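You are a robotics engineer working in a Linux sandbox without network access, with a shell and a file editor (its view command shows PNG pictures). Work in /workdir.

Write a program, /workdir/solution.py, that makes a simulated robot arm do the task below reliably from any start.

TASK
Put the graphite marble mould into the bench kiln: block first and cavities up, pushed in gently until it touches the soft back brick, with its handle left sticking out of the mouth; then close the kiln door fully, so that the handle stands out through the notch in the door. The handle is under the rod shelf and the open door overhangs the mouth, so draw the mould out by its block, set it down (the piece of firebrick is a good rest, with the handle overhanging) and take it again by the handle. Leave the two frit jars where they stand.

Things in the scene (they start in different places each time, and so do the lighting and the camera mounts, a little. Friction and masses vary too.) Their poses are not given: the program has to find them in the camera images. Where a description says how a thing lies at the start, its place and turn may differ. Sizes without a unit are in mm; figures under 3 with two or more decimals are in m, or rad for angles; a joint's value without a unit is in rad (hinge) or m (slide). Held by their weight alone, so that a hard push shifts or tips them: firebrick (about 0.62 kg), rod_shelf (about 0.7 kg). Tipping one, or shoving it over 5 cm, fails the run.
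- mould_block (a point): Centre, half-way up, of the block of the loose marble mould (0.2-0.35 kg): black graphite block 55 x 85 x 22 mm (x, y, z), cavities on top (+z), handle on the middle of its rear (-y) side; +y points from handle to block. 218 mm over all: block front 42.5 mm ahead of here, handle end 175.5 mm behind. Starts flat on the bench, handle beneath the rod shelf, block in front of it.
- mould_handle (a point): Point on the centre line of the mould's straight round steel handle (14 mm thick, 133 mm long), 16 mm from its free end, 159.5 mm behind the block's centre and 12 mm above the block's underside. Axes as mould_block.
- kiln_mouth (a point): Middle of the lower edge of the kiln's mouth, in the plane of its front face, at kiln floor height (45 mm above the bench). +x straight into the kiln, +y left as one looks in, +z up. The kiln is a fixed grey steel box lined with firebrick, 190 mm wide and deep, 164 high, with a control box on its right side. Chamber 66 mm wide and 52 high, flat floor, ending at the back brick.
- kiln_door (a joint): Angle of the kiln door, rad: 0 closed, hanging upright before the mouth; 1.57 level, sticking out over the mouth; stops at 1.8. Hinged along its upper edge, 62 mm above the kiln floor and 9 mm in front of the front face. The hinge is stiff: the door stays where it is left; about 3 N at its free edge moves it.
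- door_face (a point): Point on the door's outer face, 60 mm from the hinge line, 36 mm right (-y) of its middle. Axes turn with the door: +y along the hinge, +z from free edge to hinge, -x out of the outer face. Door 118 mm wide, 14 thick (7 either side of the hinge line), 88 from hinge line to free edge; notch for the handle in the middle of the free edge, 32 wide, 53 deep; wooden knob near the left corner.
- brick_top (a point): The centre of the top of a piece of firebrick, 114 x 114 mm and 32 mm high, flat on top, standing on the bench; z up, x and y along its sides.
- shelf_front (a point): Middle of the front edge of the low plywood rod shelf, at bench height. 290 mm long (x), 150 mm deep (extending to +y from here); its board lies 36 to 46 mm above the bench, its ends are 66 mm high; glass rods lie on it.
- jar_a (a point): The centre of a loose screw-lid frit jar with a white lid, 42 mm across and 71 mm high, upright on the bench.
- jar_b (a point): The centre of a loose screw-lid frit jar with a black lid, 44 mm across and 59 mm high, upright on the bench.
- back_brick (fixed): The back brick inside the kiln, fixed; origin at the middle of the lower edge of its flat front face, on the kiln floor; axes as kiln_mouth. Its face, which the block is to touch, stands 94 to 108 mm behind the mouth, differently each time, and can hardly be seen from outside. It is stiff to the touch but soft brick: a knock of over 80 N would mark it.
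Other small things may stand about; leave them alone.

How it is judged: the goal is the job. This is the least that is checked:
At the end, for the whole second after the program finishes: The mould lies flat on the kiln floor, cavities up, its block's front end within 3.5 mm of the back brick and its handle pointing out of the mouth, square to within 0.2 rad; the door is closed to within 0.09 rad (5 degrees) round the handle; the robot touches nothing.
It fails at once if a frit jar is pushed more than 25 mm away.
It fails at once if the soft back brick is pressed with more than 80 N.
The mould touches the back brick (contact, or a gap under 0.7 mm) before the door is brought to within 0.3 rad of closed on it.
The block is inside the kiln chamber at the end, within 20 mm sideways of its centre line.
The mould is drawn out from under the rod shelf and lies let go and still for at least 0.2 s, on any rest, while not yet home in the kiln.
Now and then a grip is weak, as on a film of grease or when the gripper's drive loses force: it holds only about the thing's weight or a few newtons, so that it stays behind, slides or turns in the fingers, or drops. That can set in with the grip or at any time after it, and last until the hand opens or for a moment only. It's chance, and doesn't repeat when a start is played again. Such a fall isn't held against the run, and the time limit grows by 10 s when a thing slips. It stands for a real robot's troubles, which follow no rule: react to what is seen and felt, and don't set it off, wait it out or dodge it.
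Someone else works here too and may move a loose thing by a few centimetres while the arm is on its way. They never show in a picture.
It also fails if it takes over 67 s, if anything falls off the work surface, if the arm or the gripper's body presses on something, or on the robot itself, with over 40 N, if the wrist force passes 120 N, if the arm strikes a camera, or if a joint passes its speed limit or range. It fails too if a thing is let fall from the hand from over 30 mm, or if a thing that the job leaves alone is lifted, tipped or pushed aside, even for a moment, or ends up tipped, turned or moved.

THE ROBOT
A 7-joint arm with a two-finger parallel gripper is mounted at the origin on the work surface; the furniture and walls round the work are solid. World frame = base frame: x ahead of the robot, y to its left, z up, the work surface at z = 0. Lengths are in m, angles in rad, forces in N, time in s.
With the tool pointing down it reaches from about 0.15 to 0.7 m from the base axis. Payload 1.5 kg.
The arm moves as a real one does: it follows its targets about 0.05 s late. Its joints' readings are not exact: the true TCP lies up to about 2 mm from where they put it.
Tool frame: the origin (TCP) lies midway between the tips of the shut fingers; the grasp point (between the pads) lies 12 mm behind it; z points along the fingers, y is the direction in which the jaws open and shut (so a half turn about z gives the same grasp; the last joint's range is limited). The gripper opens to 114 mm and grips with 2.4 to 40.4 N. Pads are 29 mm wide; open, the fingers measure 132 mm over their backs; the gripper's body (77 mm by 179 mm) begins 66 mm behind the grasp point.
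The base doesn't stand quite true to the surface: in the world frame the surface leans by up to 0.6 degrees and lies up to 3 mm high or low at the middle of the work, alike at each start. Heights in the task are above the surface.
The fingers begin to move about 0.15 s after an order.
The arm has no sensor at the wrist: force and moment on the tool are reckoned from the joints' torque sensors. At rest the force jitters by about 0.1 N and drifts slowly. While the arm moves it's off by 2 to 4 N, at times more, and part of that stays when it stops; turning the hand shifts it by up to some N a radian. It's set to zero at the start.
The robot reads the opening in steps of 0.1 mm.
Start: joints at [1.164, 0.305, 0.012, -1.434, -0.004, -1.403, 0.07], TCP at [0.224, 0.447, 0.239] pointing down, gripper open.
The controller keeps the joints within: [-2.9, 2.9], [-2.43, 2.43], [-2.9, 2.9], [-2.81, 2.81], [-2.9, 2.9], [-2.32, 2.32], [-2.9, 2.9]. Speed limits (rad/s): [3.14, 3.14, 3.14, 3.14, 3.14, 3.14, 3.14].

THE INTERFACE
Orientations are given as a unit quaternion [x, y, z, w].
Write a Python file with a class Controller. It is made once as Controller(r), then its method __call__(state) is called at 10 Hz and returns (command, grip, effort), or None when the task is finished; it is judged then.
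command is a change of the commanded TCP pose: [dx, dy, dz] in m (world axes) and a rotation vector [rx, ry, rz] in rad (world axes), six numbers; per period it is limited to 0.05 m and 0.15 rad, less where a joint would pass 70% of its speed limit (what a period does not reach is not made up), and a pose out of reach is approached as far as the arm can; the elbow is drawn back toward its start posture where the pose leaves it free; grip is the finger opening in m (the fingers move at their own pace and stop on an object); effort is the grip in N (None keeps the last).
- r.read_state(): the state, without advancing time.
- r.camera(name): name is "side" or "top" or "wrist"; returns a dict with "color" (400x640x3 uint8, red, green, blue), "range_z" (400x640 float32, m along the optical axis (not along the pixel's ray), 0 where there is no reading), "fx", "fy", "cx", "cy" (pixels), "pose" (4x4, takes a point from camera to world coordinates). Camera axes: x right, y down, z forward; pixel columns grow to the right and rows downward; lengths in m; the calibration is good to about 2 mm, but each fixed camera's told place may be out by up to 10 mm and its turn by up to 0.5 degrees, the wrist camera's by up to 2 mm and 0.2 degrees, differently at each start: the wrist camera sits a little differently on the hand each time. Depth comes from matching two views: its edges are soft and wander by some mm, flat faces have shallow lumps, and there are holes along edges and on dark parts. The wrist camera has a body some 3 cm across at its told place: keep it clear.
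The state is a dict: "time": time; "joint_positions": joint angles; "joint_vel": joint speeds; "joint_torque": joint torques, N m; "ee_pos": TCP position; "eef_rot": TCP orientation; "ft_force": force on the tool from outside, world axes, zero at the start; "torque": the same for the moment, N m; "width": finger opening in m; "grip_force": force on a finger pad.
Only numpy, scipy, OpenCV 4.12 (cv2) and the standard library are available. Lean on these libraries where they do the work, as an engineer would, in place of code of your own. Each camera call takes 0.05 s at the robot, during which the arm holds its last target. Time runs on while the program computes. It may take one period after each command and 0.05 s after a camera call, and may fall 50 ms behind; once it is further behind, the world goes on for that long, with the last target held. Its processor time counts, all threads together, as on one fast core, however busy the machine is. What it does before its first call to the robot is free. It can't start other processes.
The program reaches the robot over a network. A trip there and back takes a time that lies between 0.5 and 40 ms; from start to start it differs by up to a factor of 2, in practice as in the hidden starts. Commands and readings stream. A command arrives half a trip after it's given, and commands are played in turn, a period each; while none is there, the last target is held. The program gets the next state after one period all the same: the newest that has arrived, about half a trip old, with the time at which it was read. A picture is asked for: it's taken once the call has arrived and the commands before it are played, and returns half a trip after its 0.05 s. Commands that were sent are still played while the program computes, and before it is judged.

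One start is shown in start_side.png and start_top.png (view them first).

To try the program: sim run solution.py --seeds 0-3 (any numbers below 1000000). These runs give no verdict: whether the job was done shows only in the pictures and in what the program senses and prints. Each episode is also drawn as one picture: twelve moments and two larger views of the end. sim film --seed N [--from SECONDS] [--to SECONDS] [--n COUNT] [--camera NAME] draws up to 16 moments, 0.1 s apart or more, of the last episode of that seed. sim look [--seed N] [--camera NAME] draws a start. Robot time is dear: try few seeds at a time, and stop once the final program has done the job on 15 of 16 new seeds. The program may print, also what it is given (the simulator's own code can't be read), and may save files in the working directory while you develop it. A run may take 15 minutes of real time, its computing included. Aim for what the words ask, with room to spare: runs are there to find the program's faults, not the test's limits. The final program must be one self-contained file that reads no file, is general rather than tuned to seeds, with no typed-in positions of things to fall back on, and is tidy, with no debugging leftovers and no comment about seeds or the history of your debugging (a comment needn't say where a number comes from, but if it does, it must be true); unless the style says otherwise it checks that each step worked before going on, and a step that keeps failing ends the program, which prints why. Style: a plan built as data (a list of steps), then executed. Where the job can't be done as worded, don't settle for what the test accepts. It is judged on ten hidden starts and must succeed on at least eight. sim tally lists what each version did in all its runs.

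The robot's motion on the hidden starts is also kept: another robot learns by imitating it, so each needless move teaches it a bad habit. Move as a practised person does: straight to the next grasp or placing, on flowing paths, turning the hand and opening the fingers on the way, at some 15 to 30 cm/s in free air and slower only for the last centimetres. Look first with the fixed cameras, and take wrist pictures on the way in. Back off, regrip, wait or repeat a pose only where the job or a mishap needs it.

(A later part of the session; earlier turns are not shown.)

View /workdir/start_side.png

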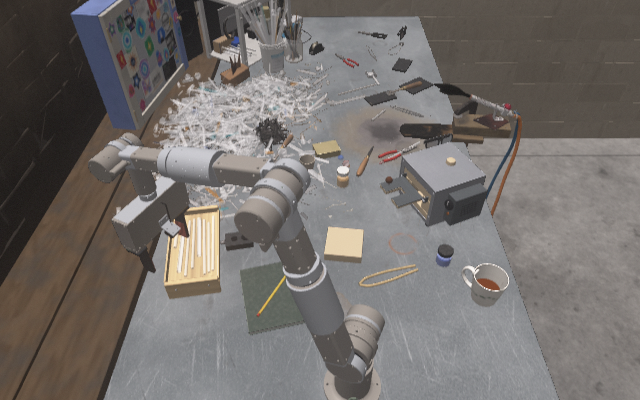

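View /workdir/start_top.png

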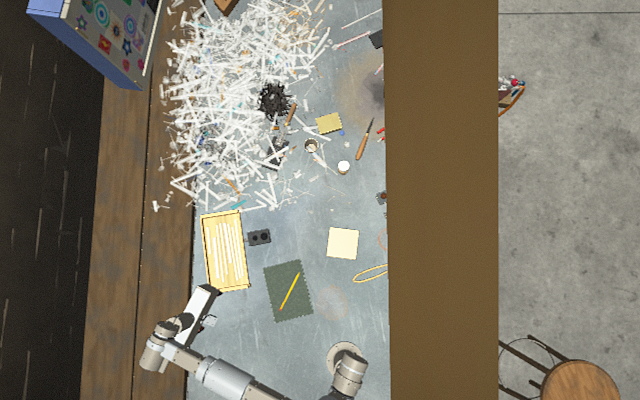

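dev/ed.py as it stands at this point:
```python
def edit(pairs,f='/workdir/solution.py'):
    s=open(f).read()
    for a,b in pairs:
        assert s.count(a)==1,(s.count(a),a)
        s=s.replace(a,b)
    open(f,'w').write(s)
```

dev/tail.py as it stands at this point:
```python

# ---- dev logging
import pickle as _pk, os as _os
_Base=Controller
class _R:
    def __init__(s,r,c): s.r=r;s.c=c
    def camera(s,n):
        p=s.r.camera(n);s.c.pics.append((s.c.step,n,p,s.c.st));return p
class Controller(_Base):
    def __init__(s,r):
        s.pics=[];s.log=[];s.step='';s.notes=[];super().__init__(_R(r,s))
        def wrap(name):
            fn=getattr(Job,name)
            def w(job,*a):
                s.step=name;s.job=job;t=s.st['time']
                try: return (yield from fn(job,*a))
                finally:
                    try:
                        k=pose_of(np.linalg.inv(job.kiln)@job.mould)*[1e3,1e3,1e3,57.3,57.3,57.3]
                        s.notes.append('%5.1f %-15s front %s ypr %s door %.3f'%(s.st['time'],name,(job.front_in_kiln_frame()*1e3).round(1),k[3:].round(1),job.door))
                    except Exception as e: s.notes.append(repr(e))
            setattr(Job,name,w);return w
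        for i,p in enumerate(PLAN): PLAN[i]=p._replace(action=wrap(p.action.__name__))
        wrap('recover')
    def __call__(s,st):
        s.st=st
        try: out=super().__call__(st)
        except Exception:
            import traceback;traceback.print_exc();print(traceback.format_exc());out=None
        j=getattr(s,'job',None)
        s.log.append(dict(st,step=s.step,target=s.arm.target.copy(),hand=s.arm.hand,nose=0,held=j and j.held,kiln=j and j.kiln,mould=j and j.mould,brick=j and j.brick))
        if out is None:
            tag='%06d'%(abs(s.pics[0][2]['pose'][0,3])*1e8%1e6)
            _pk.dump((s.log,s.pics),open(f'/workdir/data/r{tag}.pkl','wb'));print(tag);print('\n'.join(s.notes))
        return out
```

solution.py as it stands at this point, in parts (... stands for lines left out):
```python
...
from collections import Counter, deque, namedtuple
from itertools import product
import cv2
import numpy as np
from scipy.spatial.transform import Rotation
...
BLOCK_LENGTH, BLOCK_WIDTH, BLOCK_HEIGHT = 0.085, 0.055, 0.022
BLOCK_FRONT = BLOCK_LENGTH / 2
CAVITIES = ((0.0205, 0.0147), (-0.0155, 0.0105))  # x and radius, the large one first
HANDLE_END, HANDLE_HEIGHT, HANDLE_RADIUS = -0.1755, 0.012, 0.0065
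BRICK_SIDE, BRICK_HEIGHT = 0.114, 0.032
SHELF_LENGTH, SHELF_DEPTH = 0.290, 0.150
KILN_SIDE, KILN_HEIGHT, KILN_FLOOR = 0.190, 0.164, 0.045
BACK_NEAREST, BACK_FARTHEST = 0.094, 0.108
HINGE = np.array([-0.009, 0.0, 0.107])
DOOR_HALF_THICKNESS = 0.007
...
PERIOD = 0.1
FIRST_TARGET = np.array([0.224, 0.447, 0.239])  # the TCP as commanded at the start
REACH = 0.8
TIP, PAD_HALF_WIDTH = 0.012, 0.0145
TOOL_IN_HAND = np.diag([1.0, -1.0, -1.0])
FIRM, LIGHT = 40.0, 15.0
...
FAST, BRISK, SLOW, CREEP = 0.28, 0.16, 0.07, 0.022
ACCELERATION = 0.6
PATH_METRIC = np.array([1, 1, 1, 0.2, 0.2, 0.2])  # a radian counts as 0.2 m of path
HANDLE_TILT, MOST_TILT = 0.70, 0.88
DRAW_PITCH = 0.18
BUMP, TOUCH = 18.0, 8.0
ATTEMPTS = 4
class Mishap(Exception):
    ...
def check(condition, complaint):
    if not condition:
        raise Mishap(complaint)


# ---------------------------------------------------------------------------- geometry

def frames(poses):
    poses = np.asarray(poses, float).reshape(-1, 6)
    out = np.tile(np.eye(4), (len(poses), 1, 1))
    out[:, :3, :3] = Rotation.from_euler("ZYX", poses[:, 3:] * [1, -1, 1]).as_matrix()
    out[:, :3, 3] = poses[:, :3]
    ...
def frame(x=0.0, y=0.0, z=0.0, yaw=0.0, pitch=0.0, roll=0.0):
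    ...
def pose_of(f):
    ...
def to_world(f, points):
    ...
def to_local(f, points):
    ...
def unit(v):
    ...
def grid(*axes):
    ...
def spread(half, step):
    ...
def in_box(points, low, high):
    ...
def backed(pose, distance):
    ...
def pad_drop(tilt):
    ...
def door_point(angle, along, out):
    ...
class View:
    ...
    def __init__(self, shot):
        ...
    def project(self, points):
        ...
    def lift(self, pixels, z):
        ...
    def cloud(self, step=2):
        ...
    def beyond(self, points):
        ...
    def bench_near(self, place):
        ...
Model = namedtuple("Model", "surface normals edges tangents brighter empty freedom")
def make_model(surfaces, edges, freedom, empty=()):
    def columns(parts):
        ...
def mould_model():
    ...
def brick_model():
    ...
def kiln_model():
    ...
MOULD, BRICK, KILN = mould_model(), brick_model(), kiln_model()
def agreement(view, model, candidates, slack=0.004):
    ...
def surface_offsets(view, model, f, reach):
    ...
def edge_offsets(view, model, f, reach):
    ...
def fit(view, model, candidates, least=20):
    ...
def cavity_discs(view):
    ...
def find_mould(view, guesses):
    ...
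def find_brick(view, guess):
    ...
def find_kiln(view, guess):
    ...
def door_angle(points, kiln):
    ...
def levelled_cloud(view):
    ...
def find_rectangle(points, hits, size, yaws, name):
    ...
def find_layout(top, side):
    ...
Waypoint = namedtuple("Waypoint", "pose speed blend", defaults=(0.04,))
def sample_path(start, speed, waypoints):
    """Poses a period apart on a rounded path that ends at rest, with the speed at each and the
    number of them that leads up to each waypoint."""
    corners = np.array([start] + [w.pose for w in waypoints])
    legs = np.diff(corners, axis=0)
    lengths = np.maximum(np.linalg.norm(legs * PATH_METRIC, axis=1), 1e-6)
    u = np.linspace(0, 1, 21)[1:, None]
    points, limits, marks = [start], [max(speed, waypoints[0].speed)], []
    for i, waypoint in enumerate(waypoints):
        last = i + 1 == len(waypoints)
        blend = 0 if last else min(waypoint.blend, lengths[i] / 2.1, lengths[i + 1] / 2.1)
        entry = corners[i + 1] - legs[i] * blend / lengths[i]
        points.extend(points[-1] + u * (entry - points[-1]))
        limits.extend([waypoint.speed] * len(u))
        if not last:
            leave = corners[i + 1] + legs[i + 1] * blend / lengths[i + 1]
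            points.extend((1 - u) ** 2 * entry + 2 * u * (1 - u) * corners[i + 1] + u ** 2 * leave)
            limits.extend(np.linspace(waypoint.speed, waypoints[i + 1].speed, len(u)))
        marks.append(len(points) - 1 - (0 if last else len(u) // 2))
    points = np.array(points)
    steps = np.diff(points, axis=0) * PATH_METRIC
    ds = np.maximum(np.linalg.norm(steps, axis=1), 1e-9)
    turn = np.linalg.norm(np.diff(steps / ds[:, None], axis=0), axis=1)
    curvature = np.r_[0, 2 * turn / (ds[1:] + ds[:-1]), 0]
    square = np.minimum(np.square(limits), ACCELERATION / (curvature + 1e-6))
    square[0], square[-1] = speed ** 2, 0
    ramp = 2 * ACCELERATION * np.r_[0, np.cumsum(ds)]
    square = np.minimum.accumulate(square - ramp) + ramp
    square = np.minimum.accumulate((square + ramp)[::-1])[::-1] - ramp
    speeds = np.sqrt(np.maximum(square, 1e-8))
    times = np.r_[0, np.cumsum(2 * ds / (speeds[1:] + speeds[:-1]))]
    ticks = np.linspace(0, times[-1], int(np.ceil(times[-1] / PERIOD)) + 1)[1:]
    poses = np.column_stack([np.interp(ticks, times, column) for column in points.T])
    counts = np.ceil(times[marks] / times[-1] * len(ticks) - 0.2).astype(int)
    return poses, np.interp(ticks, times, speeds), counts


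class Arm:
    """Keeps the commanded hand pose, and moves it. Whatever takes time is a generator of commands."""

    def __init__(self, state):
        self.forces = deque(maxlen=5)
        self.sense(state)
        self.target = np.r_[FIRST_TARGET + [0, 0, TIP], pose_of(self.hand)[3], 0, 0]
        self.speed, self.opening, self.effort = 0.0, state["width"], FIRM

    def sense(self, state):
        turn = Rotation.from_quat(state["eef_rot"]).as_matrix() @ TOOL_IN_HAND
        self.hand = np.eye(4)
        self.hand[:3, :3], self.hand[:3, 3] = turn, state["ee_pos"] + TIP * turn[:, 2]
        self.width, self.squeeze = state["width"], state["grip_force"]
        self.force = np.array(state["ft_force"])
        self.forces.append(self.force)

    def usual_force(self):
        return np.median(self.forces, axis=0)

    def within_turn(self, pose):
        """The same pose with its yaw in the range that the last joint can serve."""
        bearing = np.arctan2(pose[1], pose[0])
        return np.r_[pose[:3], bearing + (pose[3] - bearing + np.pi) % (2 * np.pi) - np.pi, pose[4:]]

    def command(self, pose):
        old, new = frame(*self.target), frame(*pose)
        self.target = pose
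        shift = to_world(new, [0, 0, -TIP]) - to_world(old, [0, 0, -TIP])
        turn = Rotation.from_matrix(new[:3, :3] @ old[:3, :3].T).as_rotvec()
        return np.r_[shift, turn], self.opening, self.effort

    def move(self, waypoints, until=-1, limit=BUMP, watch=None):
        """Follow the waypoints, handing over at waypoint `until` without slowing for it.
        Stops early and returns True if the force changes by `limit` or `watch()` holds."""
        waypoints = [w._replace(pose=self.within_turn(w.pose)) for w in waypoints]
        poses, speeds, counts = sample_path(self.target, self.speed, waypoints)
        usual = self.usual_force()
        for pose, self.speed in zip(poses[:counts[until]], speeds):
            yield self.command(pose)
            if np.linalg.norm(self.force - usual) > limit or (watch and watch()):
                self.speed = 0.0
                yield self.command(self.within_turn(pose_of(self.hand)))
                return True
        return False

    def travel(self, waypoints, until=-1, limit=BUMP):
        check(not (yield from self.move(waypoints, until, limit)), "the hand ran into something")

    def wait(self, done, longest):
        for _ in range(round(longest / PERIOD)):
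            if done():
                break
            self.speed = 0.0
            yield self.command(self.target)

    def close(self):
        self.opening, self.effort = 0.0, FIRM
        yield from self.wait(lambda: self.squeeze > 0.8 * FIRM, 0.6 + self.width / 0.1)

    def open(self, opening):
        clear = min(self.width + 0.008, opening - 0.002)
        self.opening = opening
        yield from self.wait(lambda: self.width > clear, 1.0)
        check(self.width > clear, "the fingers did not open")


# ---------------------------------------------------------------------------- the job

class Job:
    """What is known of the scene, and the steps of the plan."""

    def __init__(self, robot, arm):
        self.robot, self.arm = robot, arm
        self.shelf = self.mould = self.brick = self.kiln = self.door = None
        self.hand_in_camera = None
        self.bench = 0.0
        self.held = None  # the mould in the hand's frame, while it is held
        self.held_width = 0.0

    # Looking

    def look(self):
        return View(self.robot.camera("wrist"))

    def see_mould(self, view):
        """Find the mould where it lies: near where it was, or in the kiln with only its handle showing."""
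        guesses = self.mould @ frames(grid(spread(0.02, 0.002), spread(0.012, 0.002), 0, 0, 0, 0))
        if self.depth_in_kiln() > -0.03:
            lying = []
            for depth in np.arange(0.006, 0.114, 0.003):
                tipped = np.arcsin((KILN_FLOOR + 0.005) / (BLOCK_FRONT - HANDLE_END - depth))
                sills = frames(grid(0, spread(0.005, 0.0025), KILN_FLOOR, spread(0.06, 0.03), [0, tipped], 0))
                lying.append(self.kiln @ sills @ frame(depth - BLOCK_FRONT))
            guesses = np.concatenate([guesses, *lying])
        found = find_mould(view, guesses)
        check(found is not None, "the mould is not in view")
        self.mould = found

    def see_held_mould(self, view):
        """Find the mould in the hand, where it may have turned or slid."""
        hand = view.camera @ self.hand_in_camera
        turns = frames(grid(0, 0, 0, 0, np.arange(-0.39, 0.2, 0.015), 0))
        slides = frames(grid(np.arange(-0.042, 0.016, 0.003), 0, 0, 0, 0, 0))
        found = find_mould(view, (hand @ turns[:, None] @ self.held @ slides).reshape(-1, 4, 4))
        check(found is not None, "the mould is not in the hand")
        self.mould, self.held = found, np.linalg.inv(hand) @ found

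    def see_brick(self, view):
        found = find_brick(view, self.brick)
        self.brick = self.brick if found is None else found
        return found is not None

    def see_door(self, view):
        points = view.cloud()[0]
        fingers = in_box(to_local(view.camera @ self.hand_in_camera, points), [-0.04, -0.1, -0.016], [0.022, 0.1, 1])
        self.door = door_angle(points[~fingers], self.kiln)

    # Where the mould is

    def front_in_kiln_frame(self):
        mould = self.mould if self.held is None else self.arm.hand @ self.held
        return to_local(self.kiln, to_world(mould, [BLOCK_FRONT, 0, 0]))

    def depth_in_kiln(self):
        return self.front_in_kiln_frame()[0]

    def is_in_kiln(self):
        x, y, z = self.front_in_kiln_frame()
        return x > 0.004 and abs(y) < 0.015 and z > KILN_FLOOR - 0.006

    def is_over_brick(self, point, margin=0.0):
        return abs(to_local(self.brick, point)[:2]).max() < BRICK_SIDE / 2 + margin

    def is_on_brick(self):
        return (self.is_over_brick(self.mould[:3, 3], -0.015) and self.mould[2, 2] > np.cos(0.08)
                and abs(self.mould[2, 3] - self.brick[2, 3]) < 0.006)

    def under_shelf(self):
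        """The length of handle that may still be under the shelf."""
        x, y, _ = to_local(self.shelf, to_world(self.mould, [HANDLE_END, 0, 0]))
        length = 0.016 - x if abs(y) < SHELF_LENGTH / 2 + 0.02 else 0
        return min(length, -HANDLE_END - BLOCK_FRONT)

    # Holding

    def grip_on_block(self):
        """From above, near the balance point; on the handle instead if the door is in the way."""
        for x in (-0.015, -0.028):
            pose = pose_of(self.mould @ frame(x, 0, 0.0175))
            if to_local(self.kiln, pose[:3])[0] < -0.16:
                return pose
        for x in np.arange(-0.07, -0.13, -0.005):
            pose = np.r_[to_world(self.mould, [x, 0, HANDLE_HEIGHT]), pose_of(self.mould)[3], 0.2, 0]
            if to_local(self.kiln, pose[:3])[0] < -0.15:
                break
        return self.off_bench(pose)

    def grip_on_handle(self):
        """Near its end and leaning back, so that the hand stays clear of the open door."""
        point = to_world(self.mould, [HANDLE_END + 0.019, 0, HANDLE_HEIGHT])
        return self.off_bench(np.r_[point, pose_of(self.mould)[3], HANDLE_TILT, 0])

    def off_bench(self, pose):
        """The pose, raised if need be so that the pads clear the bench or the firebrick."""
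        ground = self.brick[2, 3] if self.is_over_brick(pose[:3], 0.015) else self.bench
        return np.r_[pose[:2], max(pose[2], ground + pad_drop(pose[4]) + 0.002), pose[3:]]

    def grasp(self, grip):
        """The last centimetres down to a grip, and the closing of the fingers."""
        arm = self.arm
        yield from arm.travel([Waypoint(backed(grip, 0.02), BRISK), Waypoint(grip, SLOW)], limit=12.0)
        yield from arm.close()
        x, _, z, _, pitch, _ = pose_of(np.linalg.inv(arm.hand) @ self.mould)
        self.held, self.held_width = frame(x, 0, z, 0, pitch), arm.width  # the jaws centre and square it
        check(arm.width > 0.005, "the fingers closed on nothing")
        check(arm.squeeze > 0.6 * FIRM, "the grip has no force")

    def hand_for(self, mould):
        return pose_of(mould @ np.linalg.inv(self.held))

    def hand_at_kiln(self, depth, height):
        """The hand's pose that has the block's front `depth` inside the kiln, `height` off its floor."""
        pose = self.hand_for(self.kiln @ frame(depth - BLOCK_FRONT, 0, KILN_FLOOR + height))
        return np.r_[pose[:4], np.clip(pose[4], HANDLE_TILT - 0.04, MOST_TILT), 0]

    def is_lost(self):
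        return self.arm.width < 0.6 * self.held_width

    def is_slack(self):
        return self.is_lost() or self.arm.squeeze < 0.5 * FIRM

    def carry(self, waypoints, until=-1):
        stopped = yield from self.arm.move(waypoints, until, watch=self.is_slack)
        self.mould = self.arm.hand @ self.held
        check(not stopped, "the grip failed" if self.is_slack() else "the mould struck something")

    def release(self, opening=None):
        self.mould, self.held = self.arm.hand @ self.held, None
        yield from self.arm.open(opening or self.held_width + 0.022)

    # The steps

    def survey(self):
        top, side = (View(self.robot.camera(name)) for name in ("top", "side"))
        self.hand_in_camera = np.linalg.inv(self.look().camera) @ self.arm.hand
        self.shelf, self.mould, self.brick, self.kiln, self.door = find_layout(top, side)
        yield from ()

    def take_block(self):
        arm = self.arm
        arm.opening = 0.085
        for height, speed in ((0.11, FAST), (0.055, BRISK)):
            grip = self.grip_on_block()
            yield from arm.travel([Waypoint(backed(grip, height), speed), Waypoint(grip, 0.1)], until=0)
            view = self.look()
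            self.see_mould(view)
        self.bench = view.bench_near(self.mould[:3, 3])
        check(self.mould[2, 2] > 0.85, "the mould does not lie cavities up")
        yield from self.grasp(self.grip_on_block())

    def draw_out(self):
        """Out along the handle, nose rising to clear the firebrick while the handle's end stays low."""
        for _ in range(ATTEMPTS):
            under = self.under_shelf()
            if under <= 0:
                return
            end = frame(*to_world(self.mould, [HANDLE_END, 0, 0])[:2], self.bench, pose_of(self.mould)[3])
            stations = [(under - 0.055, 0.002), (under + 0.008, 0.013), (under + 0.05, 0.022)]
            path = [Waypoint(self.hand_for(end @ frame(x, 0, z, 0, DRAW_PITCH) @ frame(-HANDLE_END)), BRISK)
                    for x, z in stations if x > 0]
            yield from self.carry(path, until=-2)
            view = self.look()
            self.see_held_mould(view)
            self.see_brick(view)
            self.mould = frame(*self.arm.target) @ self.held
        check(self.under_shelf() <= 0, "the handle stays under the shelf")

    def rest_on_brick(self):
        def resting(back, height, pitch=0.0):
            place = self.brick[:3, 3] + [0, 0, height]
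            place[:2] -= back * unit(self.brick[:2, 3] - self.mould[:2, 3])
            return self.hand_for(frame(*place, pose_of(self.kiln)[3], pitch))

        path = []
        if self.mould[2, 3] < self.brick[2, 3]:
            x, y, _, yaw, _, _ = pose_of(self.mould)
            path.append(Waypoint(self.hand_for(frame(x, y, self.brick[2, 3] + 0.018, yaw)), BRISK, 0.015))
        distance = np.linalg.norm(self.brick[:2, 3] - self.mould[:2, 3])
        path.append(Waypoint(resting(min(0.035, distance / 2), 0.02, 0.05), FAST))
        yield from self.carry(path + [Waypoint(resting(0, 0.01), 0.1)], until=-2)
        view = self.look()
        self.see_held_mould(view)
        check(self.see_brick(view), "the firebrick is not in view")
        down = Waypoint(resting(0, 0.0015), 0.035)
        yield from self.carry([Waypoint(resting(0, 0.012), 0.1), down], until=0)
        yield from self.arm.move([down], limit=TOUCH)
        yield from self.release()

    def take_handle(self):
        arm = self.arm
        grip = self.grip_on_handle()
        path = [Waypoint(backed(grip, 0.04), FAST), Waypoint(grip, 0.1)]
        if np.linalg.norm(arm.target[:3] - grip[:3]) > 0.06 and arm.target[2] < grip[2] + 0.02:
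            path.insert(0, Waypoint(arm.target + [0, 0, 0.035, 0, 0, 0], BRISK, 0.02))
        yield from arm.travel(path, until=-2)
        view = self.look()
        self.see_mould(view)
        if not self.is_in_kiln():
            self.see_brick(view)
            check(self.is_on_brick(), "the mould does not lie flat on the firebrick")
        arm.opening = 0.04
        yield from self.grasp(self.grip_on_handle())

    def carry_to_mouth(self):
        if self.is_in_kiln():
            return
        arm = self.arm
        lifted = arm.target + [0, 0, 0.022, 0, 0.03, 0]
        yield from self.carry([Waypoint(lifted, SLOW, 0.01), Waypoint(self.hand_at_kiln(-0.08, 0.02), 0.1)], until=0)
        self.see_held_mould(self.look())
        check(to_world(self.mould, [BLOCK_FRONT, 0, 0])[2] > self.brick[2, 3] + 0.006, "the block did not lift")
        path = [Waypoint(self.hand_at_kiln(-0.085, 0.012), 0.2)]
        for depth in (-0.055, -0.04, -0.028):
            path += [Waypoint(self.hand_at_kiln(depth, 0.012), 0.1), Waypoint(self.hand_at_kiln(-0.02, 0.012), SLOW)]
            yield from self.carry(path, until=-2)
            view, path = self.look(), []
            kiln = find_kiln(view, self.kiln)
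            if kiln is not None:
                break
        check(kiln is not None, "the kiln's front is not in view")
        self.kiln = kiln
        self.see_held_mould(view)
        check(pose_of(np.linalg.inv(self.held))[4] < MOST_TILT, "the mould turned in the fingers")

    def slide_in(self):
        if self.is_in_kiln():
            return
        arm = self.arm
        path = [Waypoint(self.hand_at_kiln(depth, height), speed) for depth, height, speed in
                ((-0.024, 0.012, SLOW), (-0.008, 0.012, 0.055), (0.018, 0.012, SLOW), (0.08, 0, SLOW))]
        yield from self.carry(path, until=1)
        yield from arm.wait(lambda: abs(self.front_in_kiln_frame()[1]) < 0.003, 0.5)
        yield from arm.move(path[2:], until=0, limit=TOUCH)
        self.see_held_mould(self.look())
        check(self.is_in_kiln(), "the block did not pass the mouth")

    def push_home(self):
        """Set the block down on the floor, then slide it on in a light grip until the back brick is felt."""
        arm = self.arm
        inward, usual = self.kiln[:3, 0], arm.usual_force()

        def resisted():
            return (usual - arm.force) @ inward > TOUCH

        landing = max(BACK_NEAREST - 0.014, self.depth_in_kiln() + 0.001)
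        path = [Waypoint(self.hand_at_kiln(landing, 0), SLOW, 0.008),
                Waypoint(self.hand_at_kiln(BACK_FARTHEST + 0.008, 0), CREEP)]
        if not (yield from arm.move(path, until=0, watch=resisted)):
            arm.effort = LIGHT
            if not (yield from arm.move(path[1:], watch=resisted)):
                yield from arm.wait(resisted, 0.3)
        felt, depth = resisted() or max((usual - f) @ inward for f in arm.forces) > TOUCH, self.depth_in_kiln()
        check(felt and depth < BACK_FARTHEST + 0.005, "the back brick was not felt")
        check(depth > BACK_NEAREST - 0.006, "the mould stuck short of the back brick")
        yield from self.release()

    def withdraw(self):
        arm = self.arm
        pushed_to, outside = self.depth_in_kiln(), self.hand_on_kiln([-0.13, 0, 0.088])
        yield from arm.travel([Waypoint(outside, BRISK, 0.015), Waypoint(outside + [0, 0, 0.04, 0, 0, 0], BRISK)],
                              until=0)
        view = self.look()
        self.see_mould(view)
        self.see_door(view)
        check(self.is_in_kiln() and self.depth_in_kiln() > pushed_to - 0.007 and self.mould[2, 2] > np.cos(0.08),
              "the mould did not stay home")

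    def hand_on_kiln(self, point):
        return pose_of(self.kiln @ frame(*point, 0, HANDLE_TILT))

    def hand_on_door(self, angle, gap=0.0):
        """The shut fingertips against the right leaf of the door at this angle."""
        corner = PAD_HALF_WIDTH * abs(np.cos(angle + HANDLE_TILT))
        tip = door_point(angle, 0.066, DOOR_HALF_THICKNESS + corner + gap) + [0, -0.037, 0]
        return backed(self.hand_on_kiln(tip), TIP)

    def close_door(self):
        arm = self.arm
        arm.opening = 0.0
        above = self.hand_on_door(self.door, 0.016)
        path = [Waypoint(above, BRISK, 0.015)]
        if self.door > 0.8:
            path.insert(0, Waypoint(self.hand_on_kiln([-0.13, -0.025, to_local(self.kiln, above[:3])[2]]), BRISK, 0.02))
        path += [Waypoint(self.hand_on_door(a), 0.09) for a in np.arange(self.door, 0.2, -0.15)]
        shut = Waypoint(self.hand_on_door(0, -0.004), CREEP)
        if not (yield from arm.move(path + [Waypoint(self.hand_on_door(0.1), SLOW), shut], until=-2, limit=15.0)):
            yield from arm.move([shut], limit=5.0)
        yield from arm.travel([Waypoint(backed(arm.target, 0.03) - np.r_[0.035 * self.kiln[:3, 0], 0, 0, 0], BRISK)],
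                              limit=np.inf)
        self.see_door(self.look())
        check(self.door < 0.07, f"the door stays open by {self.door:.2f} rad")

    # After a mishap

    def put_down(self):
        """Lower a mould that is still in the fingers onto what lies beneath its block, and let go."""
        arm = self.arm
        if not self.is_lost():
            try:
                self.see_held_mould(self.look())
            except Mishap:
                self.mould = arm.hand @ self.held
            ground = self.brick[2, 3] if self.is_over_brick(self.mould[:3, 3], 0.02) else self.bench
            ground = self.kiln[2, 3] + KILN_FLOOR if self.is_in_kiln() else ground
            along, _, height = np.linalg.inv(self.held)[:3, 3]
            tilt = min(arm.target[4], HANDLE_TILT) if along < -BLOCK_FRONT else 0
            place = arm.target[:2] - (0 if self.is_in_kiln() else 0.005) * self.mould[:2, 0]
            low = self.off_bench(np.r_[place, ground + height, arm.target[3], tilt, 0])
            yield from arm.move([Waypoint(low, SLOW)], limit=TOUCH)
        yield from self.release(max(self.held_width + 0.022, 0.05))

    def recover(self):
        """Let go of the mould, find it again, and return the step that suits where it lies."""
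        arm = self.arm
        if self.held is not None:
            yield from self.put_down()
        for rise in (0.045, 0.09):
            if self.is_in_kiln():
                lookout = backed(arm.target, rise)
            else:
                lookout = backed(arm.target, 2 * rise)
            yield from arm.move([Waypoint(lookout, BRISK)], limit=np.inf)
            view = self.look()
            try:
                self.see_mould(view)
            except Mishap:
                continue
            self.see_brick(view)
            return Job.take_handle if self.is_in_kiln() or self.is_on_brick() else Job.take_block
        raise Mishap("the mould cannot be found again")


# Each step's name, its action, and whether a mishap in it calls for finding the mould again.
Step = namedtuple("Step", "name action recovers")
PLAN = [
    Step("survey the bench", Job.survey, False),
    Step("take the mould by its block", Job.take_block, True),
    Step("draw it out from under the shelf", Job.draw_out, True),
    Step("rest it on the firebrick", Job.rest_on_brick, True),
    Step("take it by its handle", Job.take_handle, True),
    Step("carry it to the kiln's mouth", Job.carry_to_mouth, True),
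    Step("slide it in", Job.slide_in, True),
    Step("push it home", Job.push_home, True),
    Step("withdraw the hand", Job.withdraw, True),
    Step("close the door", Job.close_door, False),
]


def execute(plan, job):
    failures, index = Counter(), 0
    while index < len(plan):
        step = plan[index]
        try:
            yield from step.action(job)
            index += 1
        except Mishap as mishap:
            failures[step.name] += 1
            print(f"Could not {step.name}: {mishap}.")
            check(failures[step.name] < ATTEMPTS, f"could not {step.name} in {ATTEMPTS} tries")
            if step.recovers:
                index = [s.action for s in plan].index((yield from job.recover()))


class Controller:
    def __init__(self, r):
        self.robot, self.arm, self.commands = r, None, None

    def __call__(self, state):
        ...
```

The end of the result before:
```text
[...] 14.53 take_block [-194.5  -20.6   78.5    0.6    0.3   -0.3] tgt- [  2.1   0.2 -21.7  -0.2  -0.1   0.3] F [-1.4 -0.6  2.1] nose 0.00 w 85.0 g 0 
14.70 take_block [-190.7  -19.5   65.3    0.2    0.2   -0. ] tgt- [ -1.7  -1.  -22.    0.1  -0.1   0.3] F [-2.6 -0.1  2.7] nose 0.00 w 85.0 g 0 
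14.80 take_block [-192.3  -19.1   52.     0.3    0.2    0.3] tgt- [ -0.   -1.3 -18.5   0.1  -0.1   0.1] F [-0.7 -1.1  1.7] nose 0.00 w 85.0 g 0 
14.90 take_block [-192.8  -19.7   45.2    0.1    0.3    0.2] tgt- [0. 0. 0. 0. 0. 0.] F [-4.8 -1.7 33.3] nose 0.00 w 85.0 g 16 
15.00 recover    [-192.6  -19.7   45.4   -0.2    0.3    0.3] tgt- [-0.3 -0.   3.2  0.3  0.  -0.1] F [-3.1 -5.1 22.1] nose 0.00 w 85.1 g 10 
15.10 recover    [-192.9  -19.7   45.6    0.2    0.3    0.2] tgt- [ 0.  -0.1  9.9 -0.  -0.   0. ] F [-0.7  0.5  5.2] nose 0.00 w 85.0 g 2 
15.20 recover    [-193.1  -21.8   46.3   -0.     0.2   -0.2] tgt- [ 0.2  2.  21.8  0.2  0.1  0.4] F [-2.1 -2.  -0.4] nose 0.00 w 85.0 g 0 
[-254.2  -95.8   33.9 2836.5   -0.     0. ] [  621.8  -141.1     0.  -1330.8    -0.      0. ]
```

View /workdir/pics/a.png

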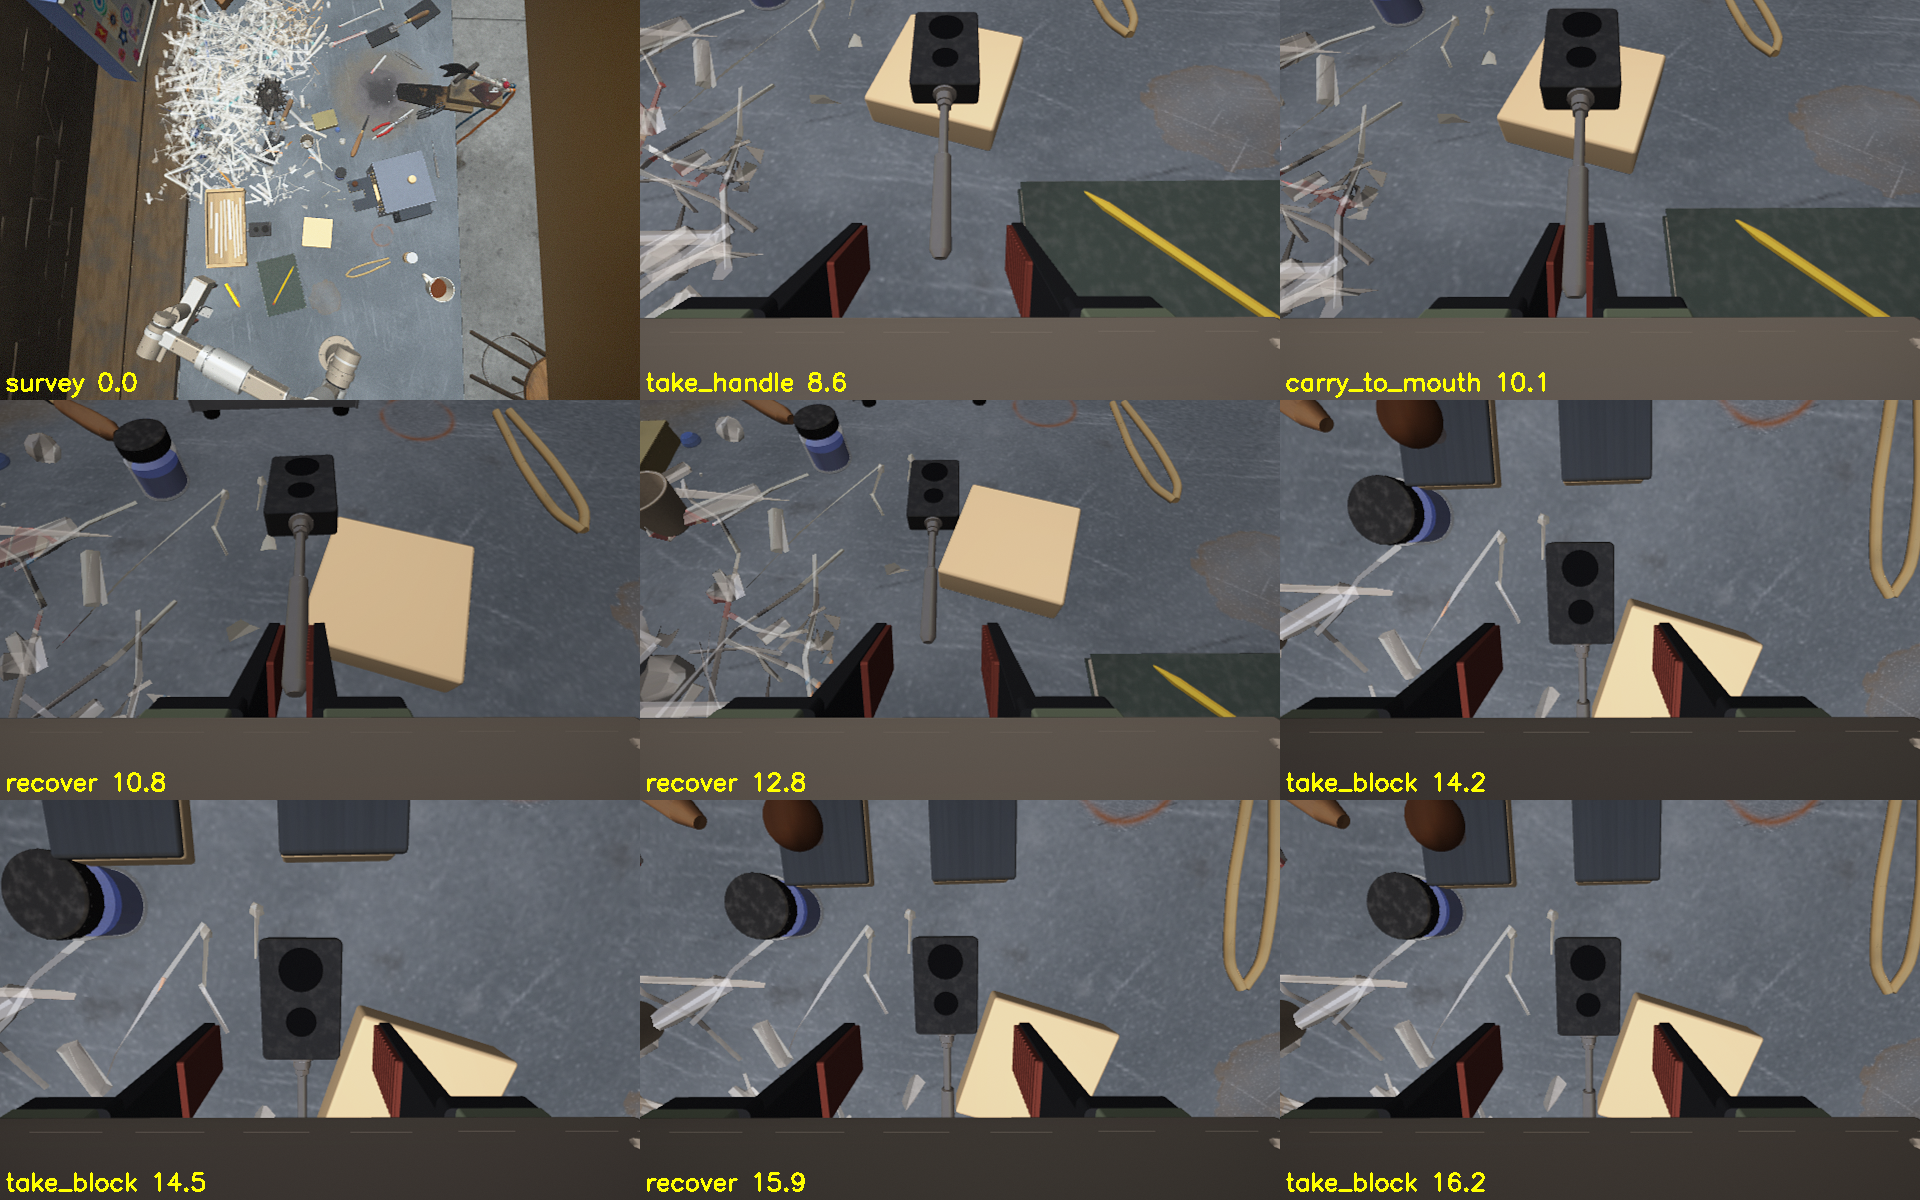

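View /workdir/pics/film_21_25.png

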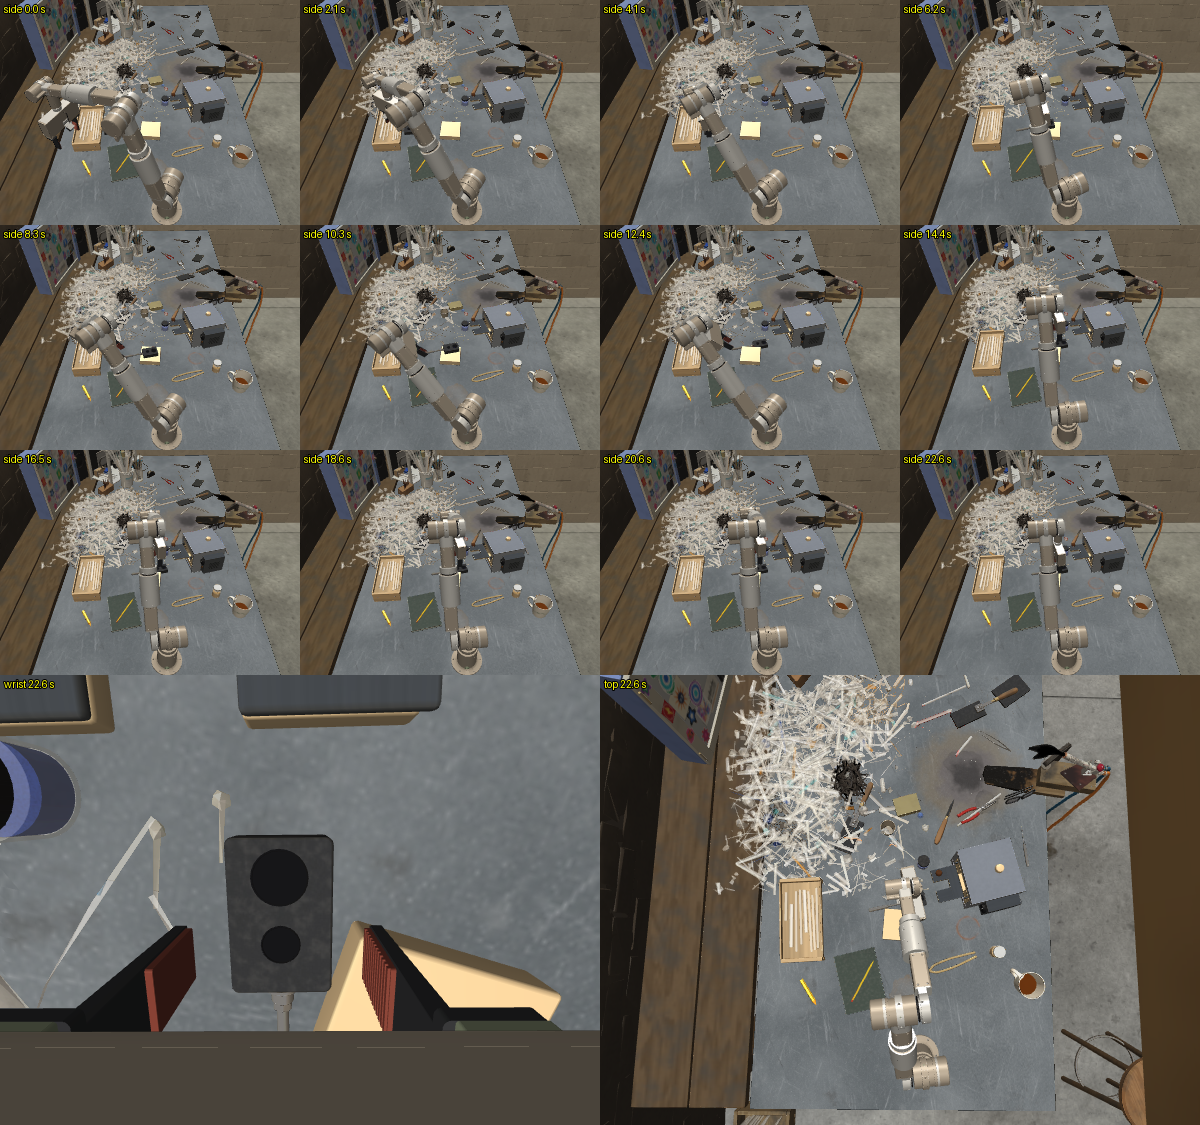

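```bash
cd /workdir/dev; python3 - <<'E'
from ed import edit
s=open('../solution.py').read()
def between(a,b): return s[s.index(a):s.index(b)]
edit([
(between("        Stops early and returns True","    def travel"),
'''        Stops early, and returns True, if `watch()` holds or the force changes by `limit`."""
        waypoints = [w._replace(pose=self.within_turn(w.pose)) for w in waypoints]
        poses, speeds, counts = sample_path(self.target, self.speed, waypoints)
        usual = self.usual_force()
        for pose, self.speed in zip(poses[:counts[until]], speeds):
            yield self.command(pose)
            if watch and watch():
                self.speed = 0.0
                return True
            if np.linalg.norm(self.force - usual) > limit:
                yield from self.ease()
                return True
        return False

    def ease(self):
        """Stop pressing: take the hand's actual pose as its target."""
        self.speed = 0.0
        yield self.command(self.within_turn(pose_of(self.hand)))

'''),
(between("    def is_on_brick","    def under_shelf"),
'''    def is_on_brick(self):
        return (self.is_over_brick(self.mould[:3, 3], -0.015) and self.mould[2, 2] > np.cos(0.08)
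                and abs(self.mould[2, 3] - self.brick[2, 3]) < 0.006)

    def clearance(self, points):
        """How far the nearest of the points is from the firebrick or the bench."""
        local = to_local(self.brick, points)
        off_brick = np.maximum(abs(local[:, :2]).max(axis=1) - BRICK_SIDE / 2, local[:, 2])
        return min(off_brick.min(), points[:, 2].min() - self.bench)

    def is_airborne(self):
        underside = grid(np.linspace(-1, 1, 9) * BLOCK_FRONT, np.linspace(-1, 1, 7) * BLOCK_WIDTH / 2, 0)
        return self.clearance(to_world(self.mould, underside)) > 0.005

'''),
(between("    def grip_on_block","    def grip_on_handle"),
'''    def grip_from_above(self):
        """Pose and opening for a grip on the block near the balance point, or else the nearest grip
        along the mould that leaves the hand clear of the open door and the firebrick."""
        _, _, _, yaw, pitch, roll = pose_of(self.mould)
        grips = [(np.r_[to_world(self.mould, [x, 0, 0.0175]), yaw, max(pitch, 0), roll], BLOCK_WIDTH + 0.017)
                 for x in (-0.015, -0.027, 0, 0.014, 0.027)]
        grips += [(self.off_bench(np.r_[to_world(self.mould, [x, 0, HANDLE_HEIGHT]), yaw, 0.2, 0]), 0.027)
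                  for x in np.arange(-0.07, -0.165, -0.01)]

        def room(grip):
            pose, opening = grip
            backs = np.array([-1, 1]) * (opening / 2 + 0.01)
            fingers = to_world(frame(*pose), grid(np.linspace(-1, 1, 5) * PAD_HALF_WIDTH, backs, [-TIP, 0.01]))
            return min(self.clearance(fingers + [0, 0, 0.002]), -0.15 - to_local(self.kiln, pose[:3])[0], 0.003)

        return max(grips, key=room)

'''),
("Waypoint(backed(grip, 0.02), BRISK), Waypoint(grip, SLOW)], limit=12.0)","Waypoint(backed(grip, 0.024), 0.13, 0.008), Waypoint(grip, SLOW)], limit=12.0)"),
("""        check(not stopped, "the grip failed" if self.is_slack() else "the mould struck something")""","""        check(not stopped, "the grip failed or the mould struck something")"""),
(between("    def take_block","    def draw_out"),
'''    def take_block(self):
        arm = self.arm
        for height, speed in ((0.11, FAST), (0.058, BRISK)):
            grip, arm.opening = self.grip_from_above()
            yield from arm.travel([Waypoint(backed(grip, height), speed), Waypoint(grip, 0.1)], until=0)
            view = self.look()
            self.see_mould(view)
            self.bench = view.bench_near(self.mould[:3, 3])
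        check(self.mould[2, 2] > 0.75, "the mould does not lie cavities up")
        grip, arm.opening = self.grip_from_above()
        yield from self.grasp(grip)

'''),
("if self.mould[2, 3] < self.brick[2, 3]:","if self.mould[2, 3] < self.brick[2, 3] + 0.005:"),
(between("    def carry_to_mouth","        path = [Waypoint(self.hand_at_kiln(-0.085"),
'''    def lift(self):
        lifted = self.arm.target + [0, 0, 0.022, 0, 0.03, 0]
        yield from self.carry([Waypoint(lifted, SLOW, 0.01), Waypoint(self.hand_at_kiln(-0.08, 0.02), 0.1)], until=0)
        self.see_held_mould(self.look())
        check(self.is_airborne() and self.can_be_levelled(), "the mould turned in the fingers")

    def carry_to_mouth(self):
'''),
("""        self.see_held_mould(view)
        check(pose_of(np.linalg.inv(self.held))[4] < MOST_TILT, "the mould turned in the fingers")

    def slide_in(self):
        if self.is_in_kiln():
            return
""","""        self.see_held_mould(view)
        check(self.is_airborne() and self.can_be_levelled(), "the mould turned in the fingers")

    def slide_in(self):
"""),
("    def is_lost(self):",'''    def holds_handle_end(self):
        return np.linalg.inv(self.held)[0, 3] < HANDLE_END + 0.035 and self.arm.target[4] > HANDLE_TILT - 0.1

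    def can_be_levelled(self, most_tilt=MOST_TILT):
        return pose_of(np.linalg.inv(self.held))[4] < most_tilt

    def is_lost(self):'''),
("""        felt, depth = resisted() or max((usual - f) @ inward for f in arm.forces) > TOUCH, self.depth_in_kiln()
""","""        felt, depth = resisted(), self.depth_in_kiln()
        yield from arm.ease()
"""),
(between("    # After a mishap","class Controller"),
'''    # After a mishap

    def put_down(self):
        """Lower the mould onto what lies beneath its block."""
        arm = self.arm
        ground = self.brick[2, 3] if self.is_over_brick(self.mould[:3, 3], 0.02) else self.bench
        ground, back = (self.kiln[2, 3] + KILN_FLOOR, 0) if self.is_in_kiln() else (ground, 0.005)
        along, _, height = np.linalg.inv(self.held)[:3, 3]
        tilt = min(arm.target[4], HANDLE_TILT) if along < -BLOCK_FRONT else 0
        low = np.r_[arm.target[:2] - back * self.mould[:2, 0], ground + height, arm.target[3], tilt, 0]
        yield from arm.move([Waypoint(self.off_bench(low), SLOW)], limit=14.0)

    def recover(self):
        """Find out what became of the mould, and return the step with which to go on."""
        arm = self.arm
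        if self.held is not None:
            yield from arm.wait(lambda: False, 0.2)
            if not self.is_lost() and succeeds(self.see_held_mould, self.look()):
                if not self.is_slack() and self.is_airborne() and not self.is_in_kiln():
                    if self.holds_handle_end() and self.can_be_levelled():
                        return Job.carry_to_mouth
                    if self.can_be_levelled(1.0):
                        return Job.draw_out
            if not self.is_lost():
                yield from self.put_down()
            yield from self.release(max(self.held_width + 0.022, 0.05))
        at_rest = self.is_in_kiln() or self.is_over_brick(self.mould[:3, 3])
        for rise in (0.04 if at_rest else 0.09, 0.1):
            yield from arm.move([Waypoint(backed(arm.target, rise), BRISK)], limit=np.inf)
            view = self.look()
            if succeeds(self.see_mould, view):
                self.see_brick(view)
                return Job.take_handle if self.is_in_kiln() or self.is_on_brick() else Job.take_block
        raise Mishap("the mould cannot be found again")


# A step has a name, an action, a condition under which it is already done,
# and says whether a mishap in it calls for finding the mould again.
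Step = namedtuple("Step", "name action done recovers", defaults=(None, True))
PLAN = [
    Step("survey the bench", Job.survey, recovers=False),
    Step("take the mould by its block", Job.take_block),
    Step("draw it out from under the shelf", Job.draw_out),
    Step("rest it on the firebrick", Job.rest_on_brick),
    Step("take it by its handle", Job.take_handle),
    Step("lift it off the firebrick", Job.lift, done=Job.is_in_kiln),
    Step("carry it to the kiln's mouth", Job.carry_to_mouth, done=Job.is_in_kiln),
    Step("slide it in", Job.slide_in, done=Job.is_in_kiln),
    Step("push it home", Job.push_home),
    Step("withdraw the hand", Job.withdraw),
    Step("close the door", Job.close_door, recovers=False),
]


def execute(plan, job):
    failures, index = Counter(), 0
    while index < len(plan):
        step = plan[index]
        try:
            if not (step.done and step.done(job)):
                yield from step.action(job)
            index += 1
        except Mishap as mishap:
            failures[step.name] += 1
            print(f"Could not {step.name}: {mishap}.")
            check(failures[step.name] < ATTEMPTS, f"could not {step.name} in {ATTEMPTS} tries")
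            if step.recovers:
                index = [s.action for s in plan].index((yield from job.recover()))


'''),
("""        raise Mishap(complaint)
""","""        raise Mishap(complaint)


def succeeds(action, *arguments):
    try:
        action(*arguments)
    except Mishap:
        return False
    return True
"""),
])
edit([("""        s.st=st
        try: out=super().__call__(st)""","""        s.st=st
        if s.weak and INJECT[4] and st['grip_force']>1: st=dict(st,grip_force=s.arm.effort)
        try: out=super().__call__(st)"""),
("        j=getattr(s,'job',None)\n","""        j=getattr(s,'job',None)
        if INJECT and out is not None:
            if s.t0 is None and s.step==INJECT[0]: s.t0=st['time']+INJECT[1]
            if s.t0 is not None and not s.over and st['time']>=s.t0-1e-6:
                if not s.weak: s.notes.append('%5.1f INJECT %s'%(st['time'],INJECT))
                s.weak=True
                if out[1]>0 or st['time']>s.t0+INJECT[3]: s.over=True;s.weak=False
                elif INJECT[2]>1: out=(out[0],out[1],INJECT[2])
                else: out=(out[0],INJECT[2],out[2])
"""),
("s.pics=[];","s.weak=s.over=False;s.t0=None;s.pics=[];"),
("_Base=Controller","INJECT=None\n_Base=Controller")],'tail.py')
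E
cat > inj.sh <<'E'
# seed step delay effort|opening duration hidden
cd /workdir; (cat solution.py; sed "s/^INJECT=None/INJECT=('$2',$3,$4,$5,$6)/" dev/tail.py) > dev/inj_$1.py; sim run dev/inj_$1.py --seeds $1 > dev/inj_$1.txt 2>&1; cat dev/inj_$1.txt
E
sh inj.sh 25 carry_to_mouth 0.45 2.4 99 1; sh inj.sh 30 draw_out 0 2.4 99 1; sh inj.sh 31 slide_in 0.1 2.4 99 1;  sh inj.sh 32 carry_to_mouth 0.3 2.4 0.05 0
```

```text
seed 25: ran (40.54 s, 0.07 s of it while the program computed)
  peaks (forces smoothed over 0.04 s; joint_speed as a share of its limit): {'wrist_N': 10.58, 'joint_speed': 0.42}
  printed:
    Could not lift it off the firebrick: the grip failed or the mould struck something.
    Could not carry it to the kiln's mouth: the mould turned in the fingers.
    Could not push it home: the back brick was not felt.
    945826
      0.0 survey          front [-432.5  -55.9    0. ] ypr [-8.1 -0.   0. ] door 1.556
      4.3 take_block      front [-430.   -44.9    1.3] ypr [-9.3  0.3  0.2] door 1.556
      5.4 draw_out        front [-301.4  -64.4   51.6] ypr [-9.   9.8  0.4] door 1.556
      7.0 rest_on_brick   front [-216.1  -97.4   34.7] ypr [-0.  -0.1  0.4] door 1.556
      9.5 take_handle     front [-213.2  -98.4   34.1] ypr [0.  0.3 0.3] door 1.556
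      9.9 lift            front [-214.9  -98.7   53.9] ypr [ 0.1  1.7 -0.2] door 1.556
     11.6 recover         front [-215.2  -92.9   34. ] ypr [0.1 0.3 0.6] door 1.556
     12.9 take_handle     front [-215.2  -93.9   33.9] ypr [0.1 0.3 0.3] door 1.556
     13.3 lift            front [-216.9  -92.5   52.5] ypr [0.4 1.2 0.3] door 1.556
     13.8 INJECT ('carry_to_mouth', 0.45, 2.4, 99, 1)
     14.6 carry_to_mouth  front [-57.5  -1.1   4.8] ypr [ -1.6 -12.7 -10.8] door 1.556
     16.9 recover         front [-50.6   1.7   0.1] ypr [-1.2  0.2  0.7] door 1.556
     19.4 take_block      front [-51.5   0.6  -0.5] ypr [-1.2  0.2  0.5] door 1.556
     19.4 draw_out        front [-51.5   0.6  -0.5] ypr [-1.2  0.2  0.5] door 1.556
     21.8 rest_on_brick   front [-207.4  -94.7   33. ] ypr [-0.2 -0.1  0.2] door 1.556
     24.2 take_handle     front [-206.8  -95.1   31.5] ypr [-0.1  0.2  0.7] door 1.556
     24.6 lift            front [-208.4  -94.4   48.6] ypr [0.2 1.  0.1] door 1.556
     25.9 carry_to_mouth  front [-56.2   0.6  55.6] ypr [-0.1  0.1  0.5] door 1.556
     27.0 slide_in        front [13.3  2.3 56.4] ypr [0.6 0.  0.5] door 1.556
     30.2 push_home       front [116.3   2.2  44.8] ypr [0.6 0.  0.5] door 1.556
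     32.4 recover         front [78.   2.  42.5] ypr [ 0.8 -0.5 -0.1] door 1.556
     33.8 take_handle     front [78.  -1.9 42.7] ypr [-0.  -0.5 -0.1] door 1.556
     35.3 push_home       front [96.1  1.  42.5] ypr [-0.1 -0.3  0.3] door 1.556
     35.7 withdraw        front [96.1  2.9 43. ] ypr [ 0.2 -0.3  0.2] door 1.593
     39.2 close_door      front [96.1  2.9 43. ] ypr [ 0.2 -0.3  0.2] door 0.014
seed 25 drawn, picture: /workdir/pics/film_22_25.png
1 run
seed 30: ran (21.24 s, 0.12 s of it while the program computed)
  peaks (forces smoothed over 0.04 s; joint_speed as a share of its limit): {'wrist_N': 12.89, 'joint_speed': 0.5}
  printed:
    165916
      0.0 survey          front [-342.5  107.1    0. ] ypr [-23.5  -0.    0. ] door 1.569
      4.5 take_block      front [-343.8  114.4    1.6] ypr [-20.6   1.    0.2] door 1.569
      4.5 INJECT ('draw_out', 0, 2.4, 99, 1)
      5.6 draw_out        front [-222.8   68.2   50.9] ypr [-20.5   9.7  -0.2] door 1.569
      7.5 rest_on_brick   front [-199.   -67.6   36.3] ypr [-0.1  0.   0.5] door 1.569
     10.1 take_handle     front [-197.4  -69.9   33.6] ypr [-0.   0.4  0.3] door 1.569
     10.5 lift            front [-199.   -70.8   50.6] ypr [0.2 1.1 0.2] door 1.569
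     11.7 carry_to_mouth  front [-50.9  -3.7  54.6] ypr [ 1.  -0.   0.2] door 1.569
     12.9 slide_in        front [15.4  0.1 54.6] ypr [ 0.1 -0.1 -0.2] door 1.569
     15.8 push_home       front [105.2   0.6  42.4] ypr [-0.1 -0.3  0.1] door 1.569
     16.3 withdraw        front [105.2  -1.1  41. ] ypr [-0.9 -0.9  0.2] door 1.565
     19.9 close_door      front [105.2  -1.1  41. ] ypr [-0.9 -0.9  0.2] door 0.034
seed 30 drawn, picture: /workdir/pics/film_23_30.png
1 run
seed 31: ran (33.76 s)
  peaks (forces smoothed over 0.04 s; joint_speed as a share of its limit): {'wrist_N': 11.78, 'joint_speed': 0.48}
  printed:
    Could not slide it in: the block did not pass the mouth.
    015190
      0.0 survey          front [-404.6  105.2    0. ] ypr [-5.8 -0.   0. ] door 1.617
      4.4 take_block      front [-399.5   90.9    2.4] ypr [-4.4  0.5 -0.4] door 1.617
      5.5 draw_out        front [-271.3   78.1   53.3] ypr [-4.5  9.8  0.5] door 1.617
      7.7 rest_on_brick   front [-203.1 -150.9   36.7] ypr [ 0.1 -0.   0.2] door 1.617
     10.2 take_handle     front [-201.8 -150.6   35. ] ypr [-0.1  0.2  0. ] door 1.617
     10.6 lift            front [-203.8 -154.8   51.2] ypr [0.  0.7 0.2] door 1.617
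     12.1 carry_to_mouth  front [-50.2  10.8  51.1] ypr [-0.2 -0.1  0.3] door 1.617
     12.2 INJECT ('slide_in', 0.1, 2.4, 99, 1)
     13.2 slide_in        front [ 0.5 -0.2 -0.3] ypr [ -0.2 -14.7   0.3] door 1.617
     15.6 recover         front [ 6.  -0.1 -0.4] ypr [-0.   0.1  0.1] door 1.617
     18.0 take_block      front [ 5.8  0.9 -1.5] ypr [0.1 0.  0.2] door 1.617
     18.0 draw_out        front [ 5.8  0.9 -1.5] ypr [0.1 0.  0.2] door 1.617
     20.4 rest_on_brick   front [-196.8 -140.1   32.2] ypr [ 0.4 -0.1  0.2] door 1.617
     22.4 take_handle     front [-195.8 -139.5   31.2] ypr [ 0.2  0.2 -0.1] door 1.617
     22.8 lift            front [-197.5 -143.2   48.2] ypr [0.5 0.7 0.1] door 1.617
     24.3 carry_to_mouth  front [-55.3   0.9  54.4] ypr [ 0.2 -0.1  0.2] door 1.617
     25.4 slide_in        front [18.1  1.6 56. ] ypr [ 0.4 -0.   0.6] door 1.617
     28.2 push_home       front [104.7   2.3  43. ] ypr [ 0.3 -0.2  1.1] door 1.617
     28.7 withdraw        front [104.7   2.3  43.4] ypr [ 0.  -0.3  1.1] door 1.663
     32.4 close_door      front [104.7   2.3  43.4] ypr [ 0.  -0.3  1.1] door 0.011
seed 31 drawn, picture: /workdir/pics/film_24_31.png
1 run
seed 32: ran (20.79 s, 0.07 s of it while the program computed)
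  peaks (forces smoothed over 0.04 s; joint_speed as a share of its limit): {'wrist_N': 10.75, 'joint_speed': 0.42}
  printed:
    183187
      0.0 survey          front [-384.1  -11.     0. ] ypr [-12.1  -0.    0. ] door 1.542
      4.4 take_block      front [-365.6  -20.6    1.2] ypr [-12.2   0.5  -0.1] door 1.542
      5.4 draw_out        front [-255.7  -44.6   52.1] ypr [-12.2   9.7   0.5] door 1.542
      7.1 rest_on_brick   front [-138.2 -136.    36.3] ypr [-0.1 -0.1  0.5] door 1.542
      9.8 take_handle     front [-136.1 -138.9   34.4] ypr [-0.1  0.3  0.4] door 1.542
     10.2 lift            front [-140.  -138.9   51.6] ypr [0.1 0.9 0.2] door 1.542
     10.5 INJECT ('carry_to_mouth', 0.3, 2.4, 0.05, 0)
     11.4 carry_to_mouth  front [-61.5   7.4  50.6] ypr [ 0.1 -0.   0.4] door 1.542
     12.7 slide_in        front [18.1  1.5 56.2] ypr [ 0.4 -0.   0.7] door 1.542
     15.5 push_home       front [103.9   2.9  43.3] ypr [ 0.5 -0.4  1.1] door 1.542
     16.0 withdraw        front [101.9   5.2  44.6] ypr [1.2 0.  1. ] door 1.581
     19.4 close_door      front [101.9   5.2  44.6] ypr [1.2 0.  1. ] door 0.035
seed 32 drawn, picture: /workdir/pics/film_25_32.png
1 run
```

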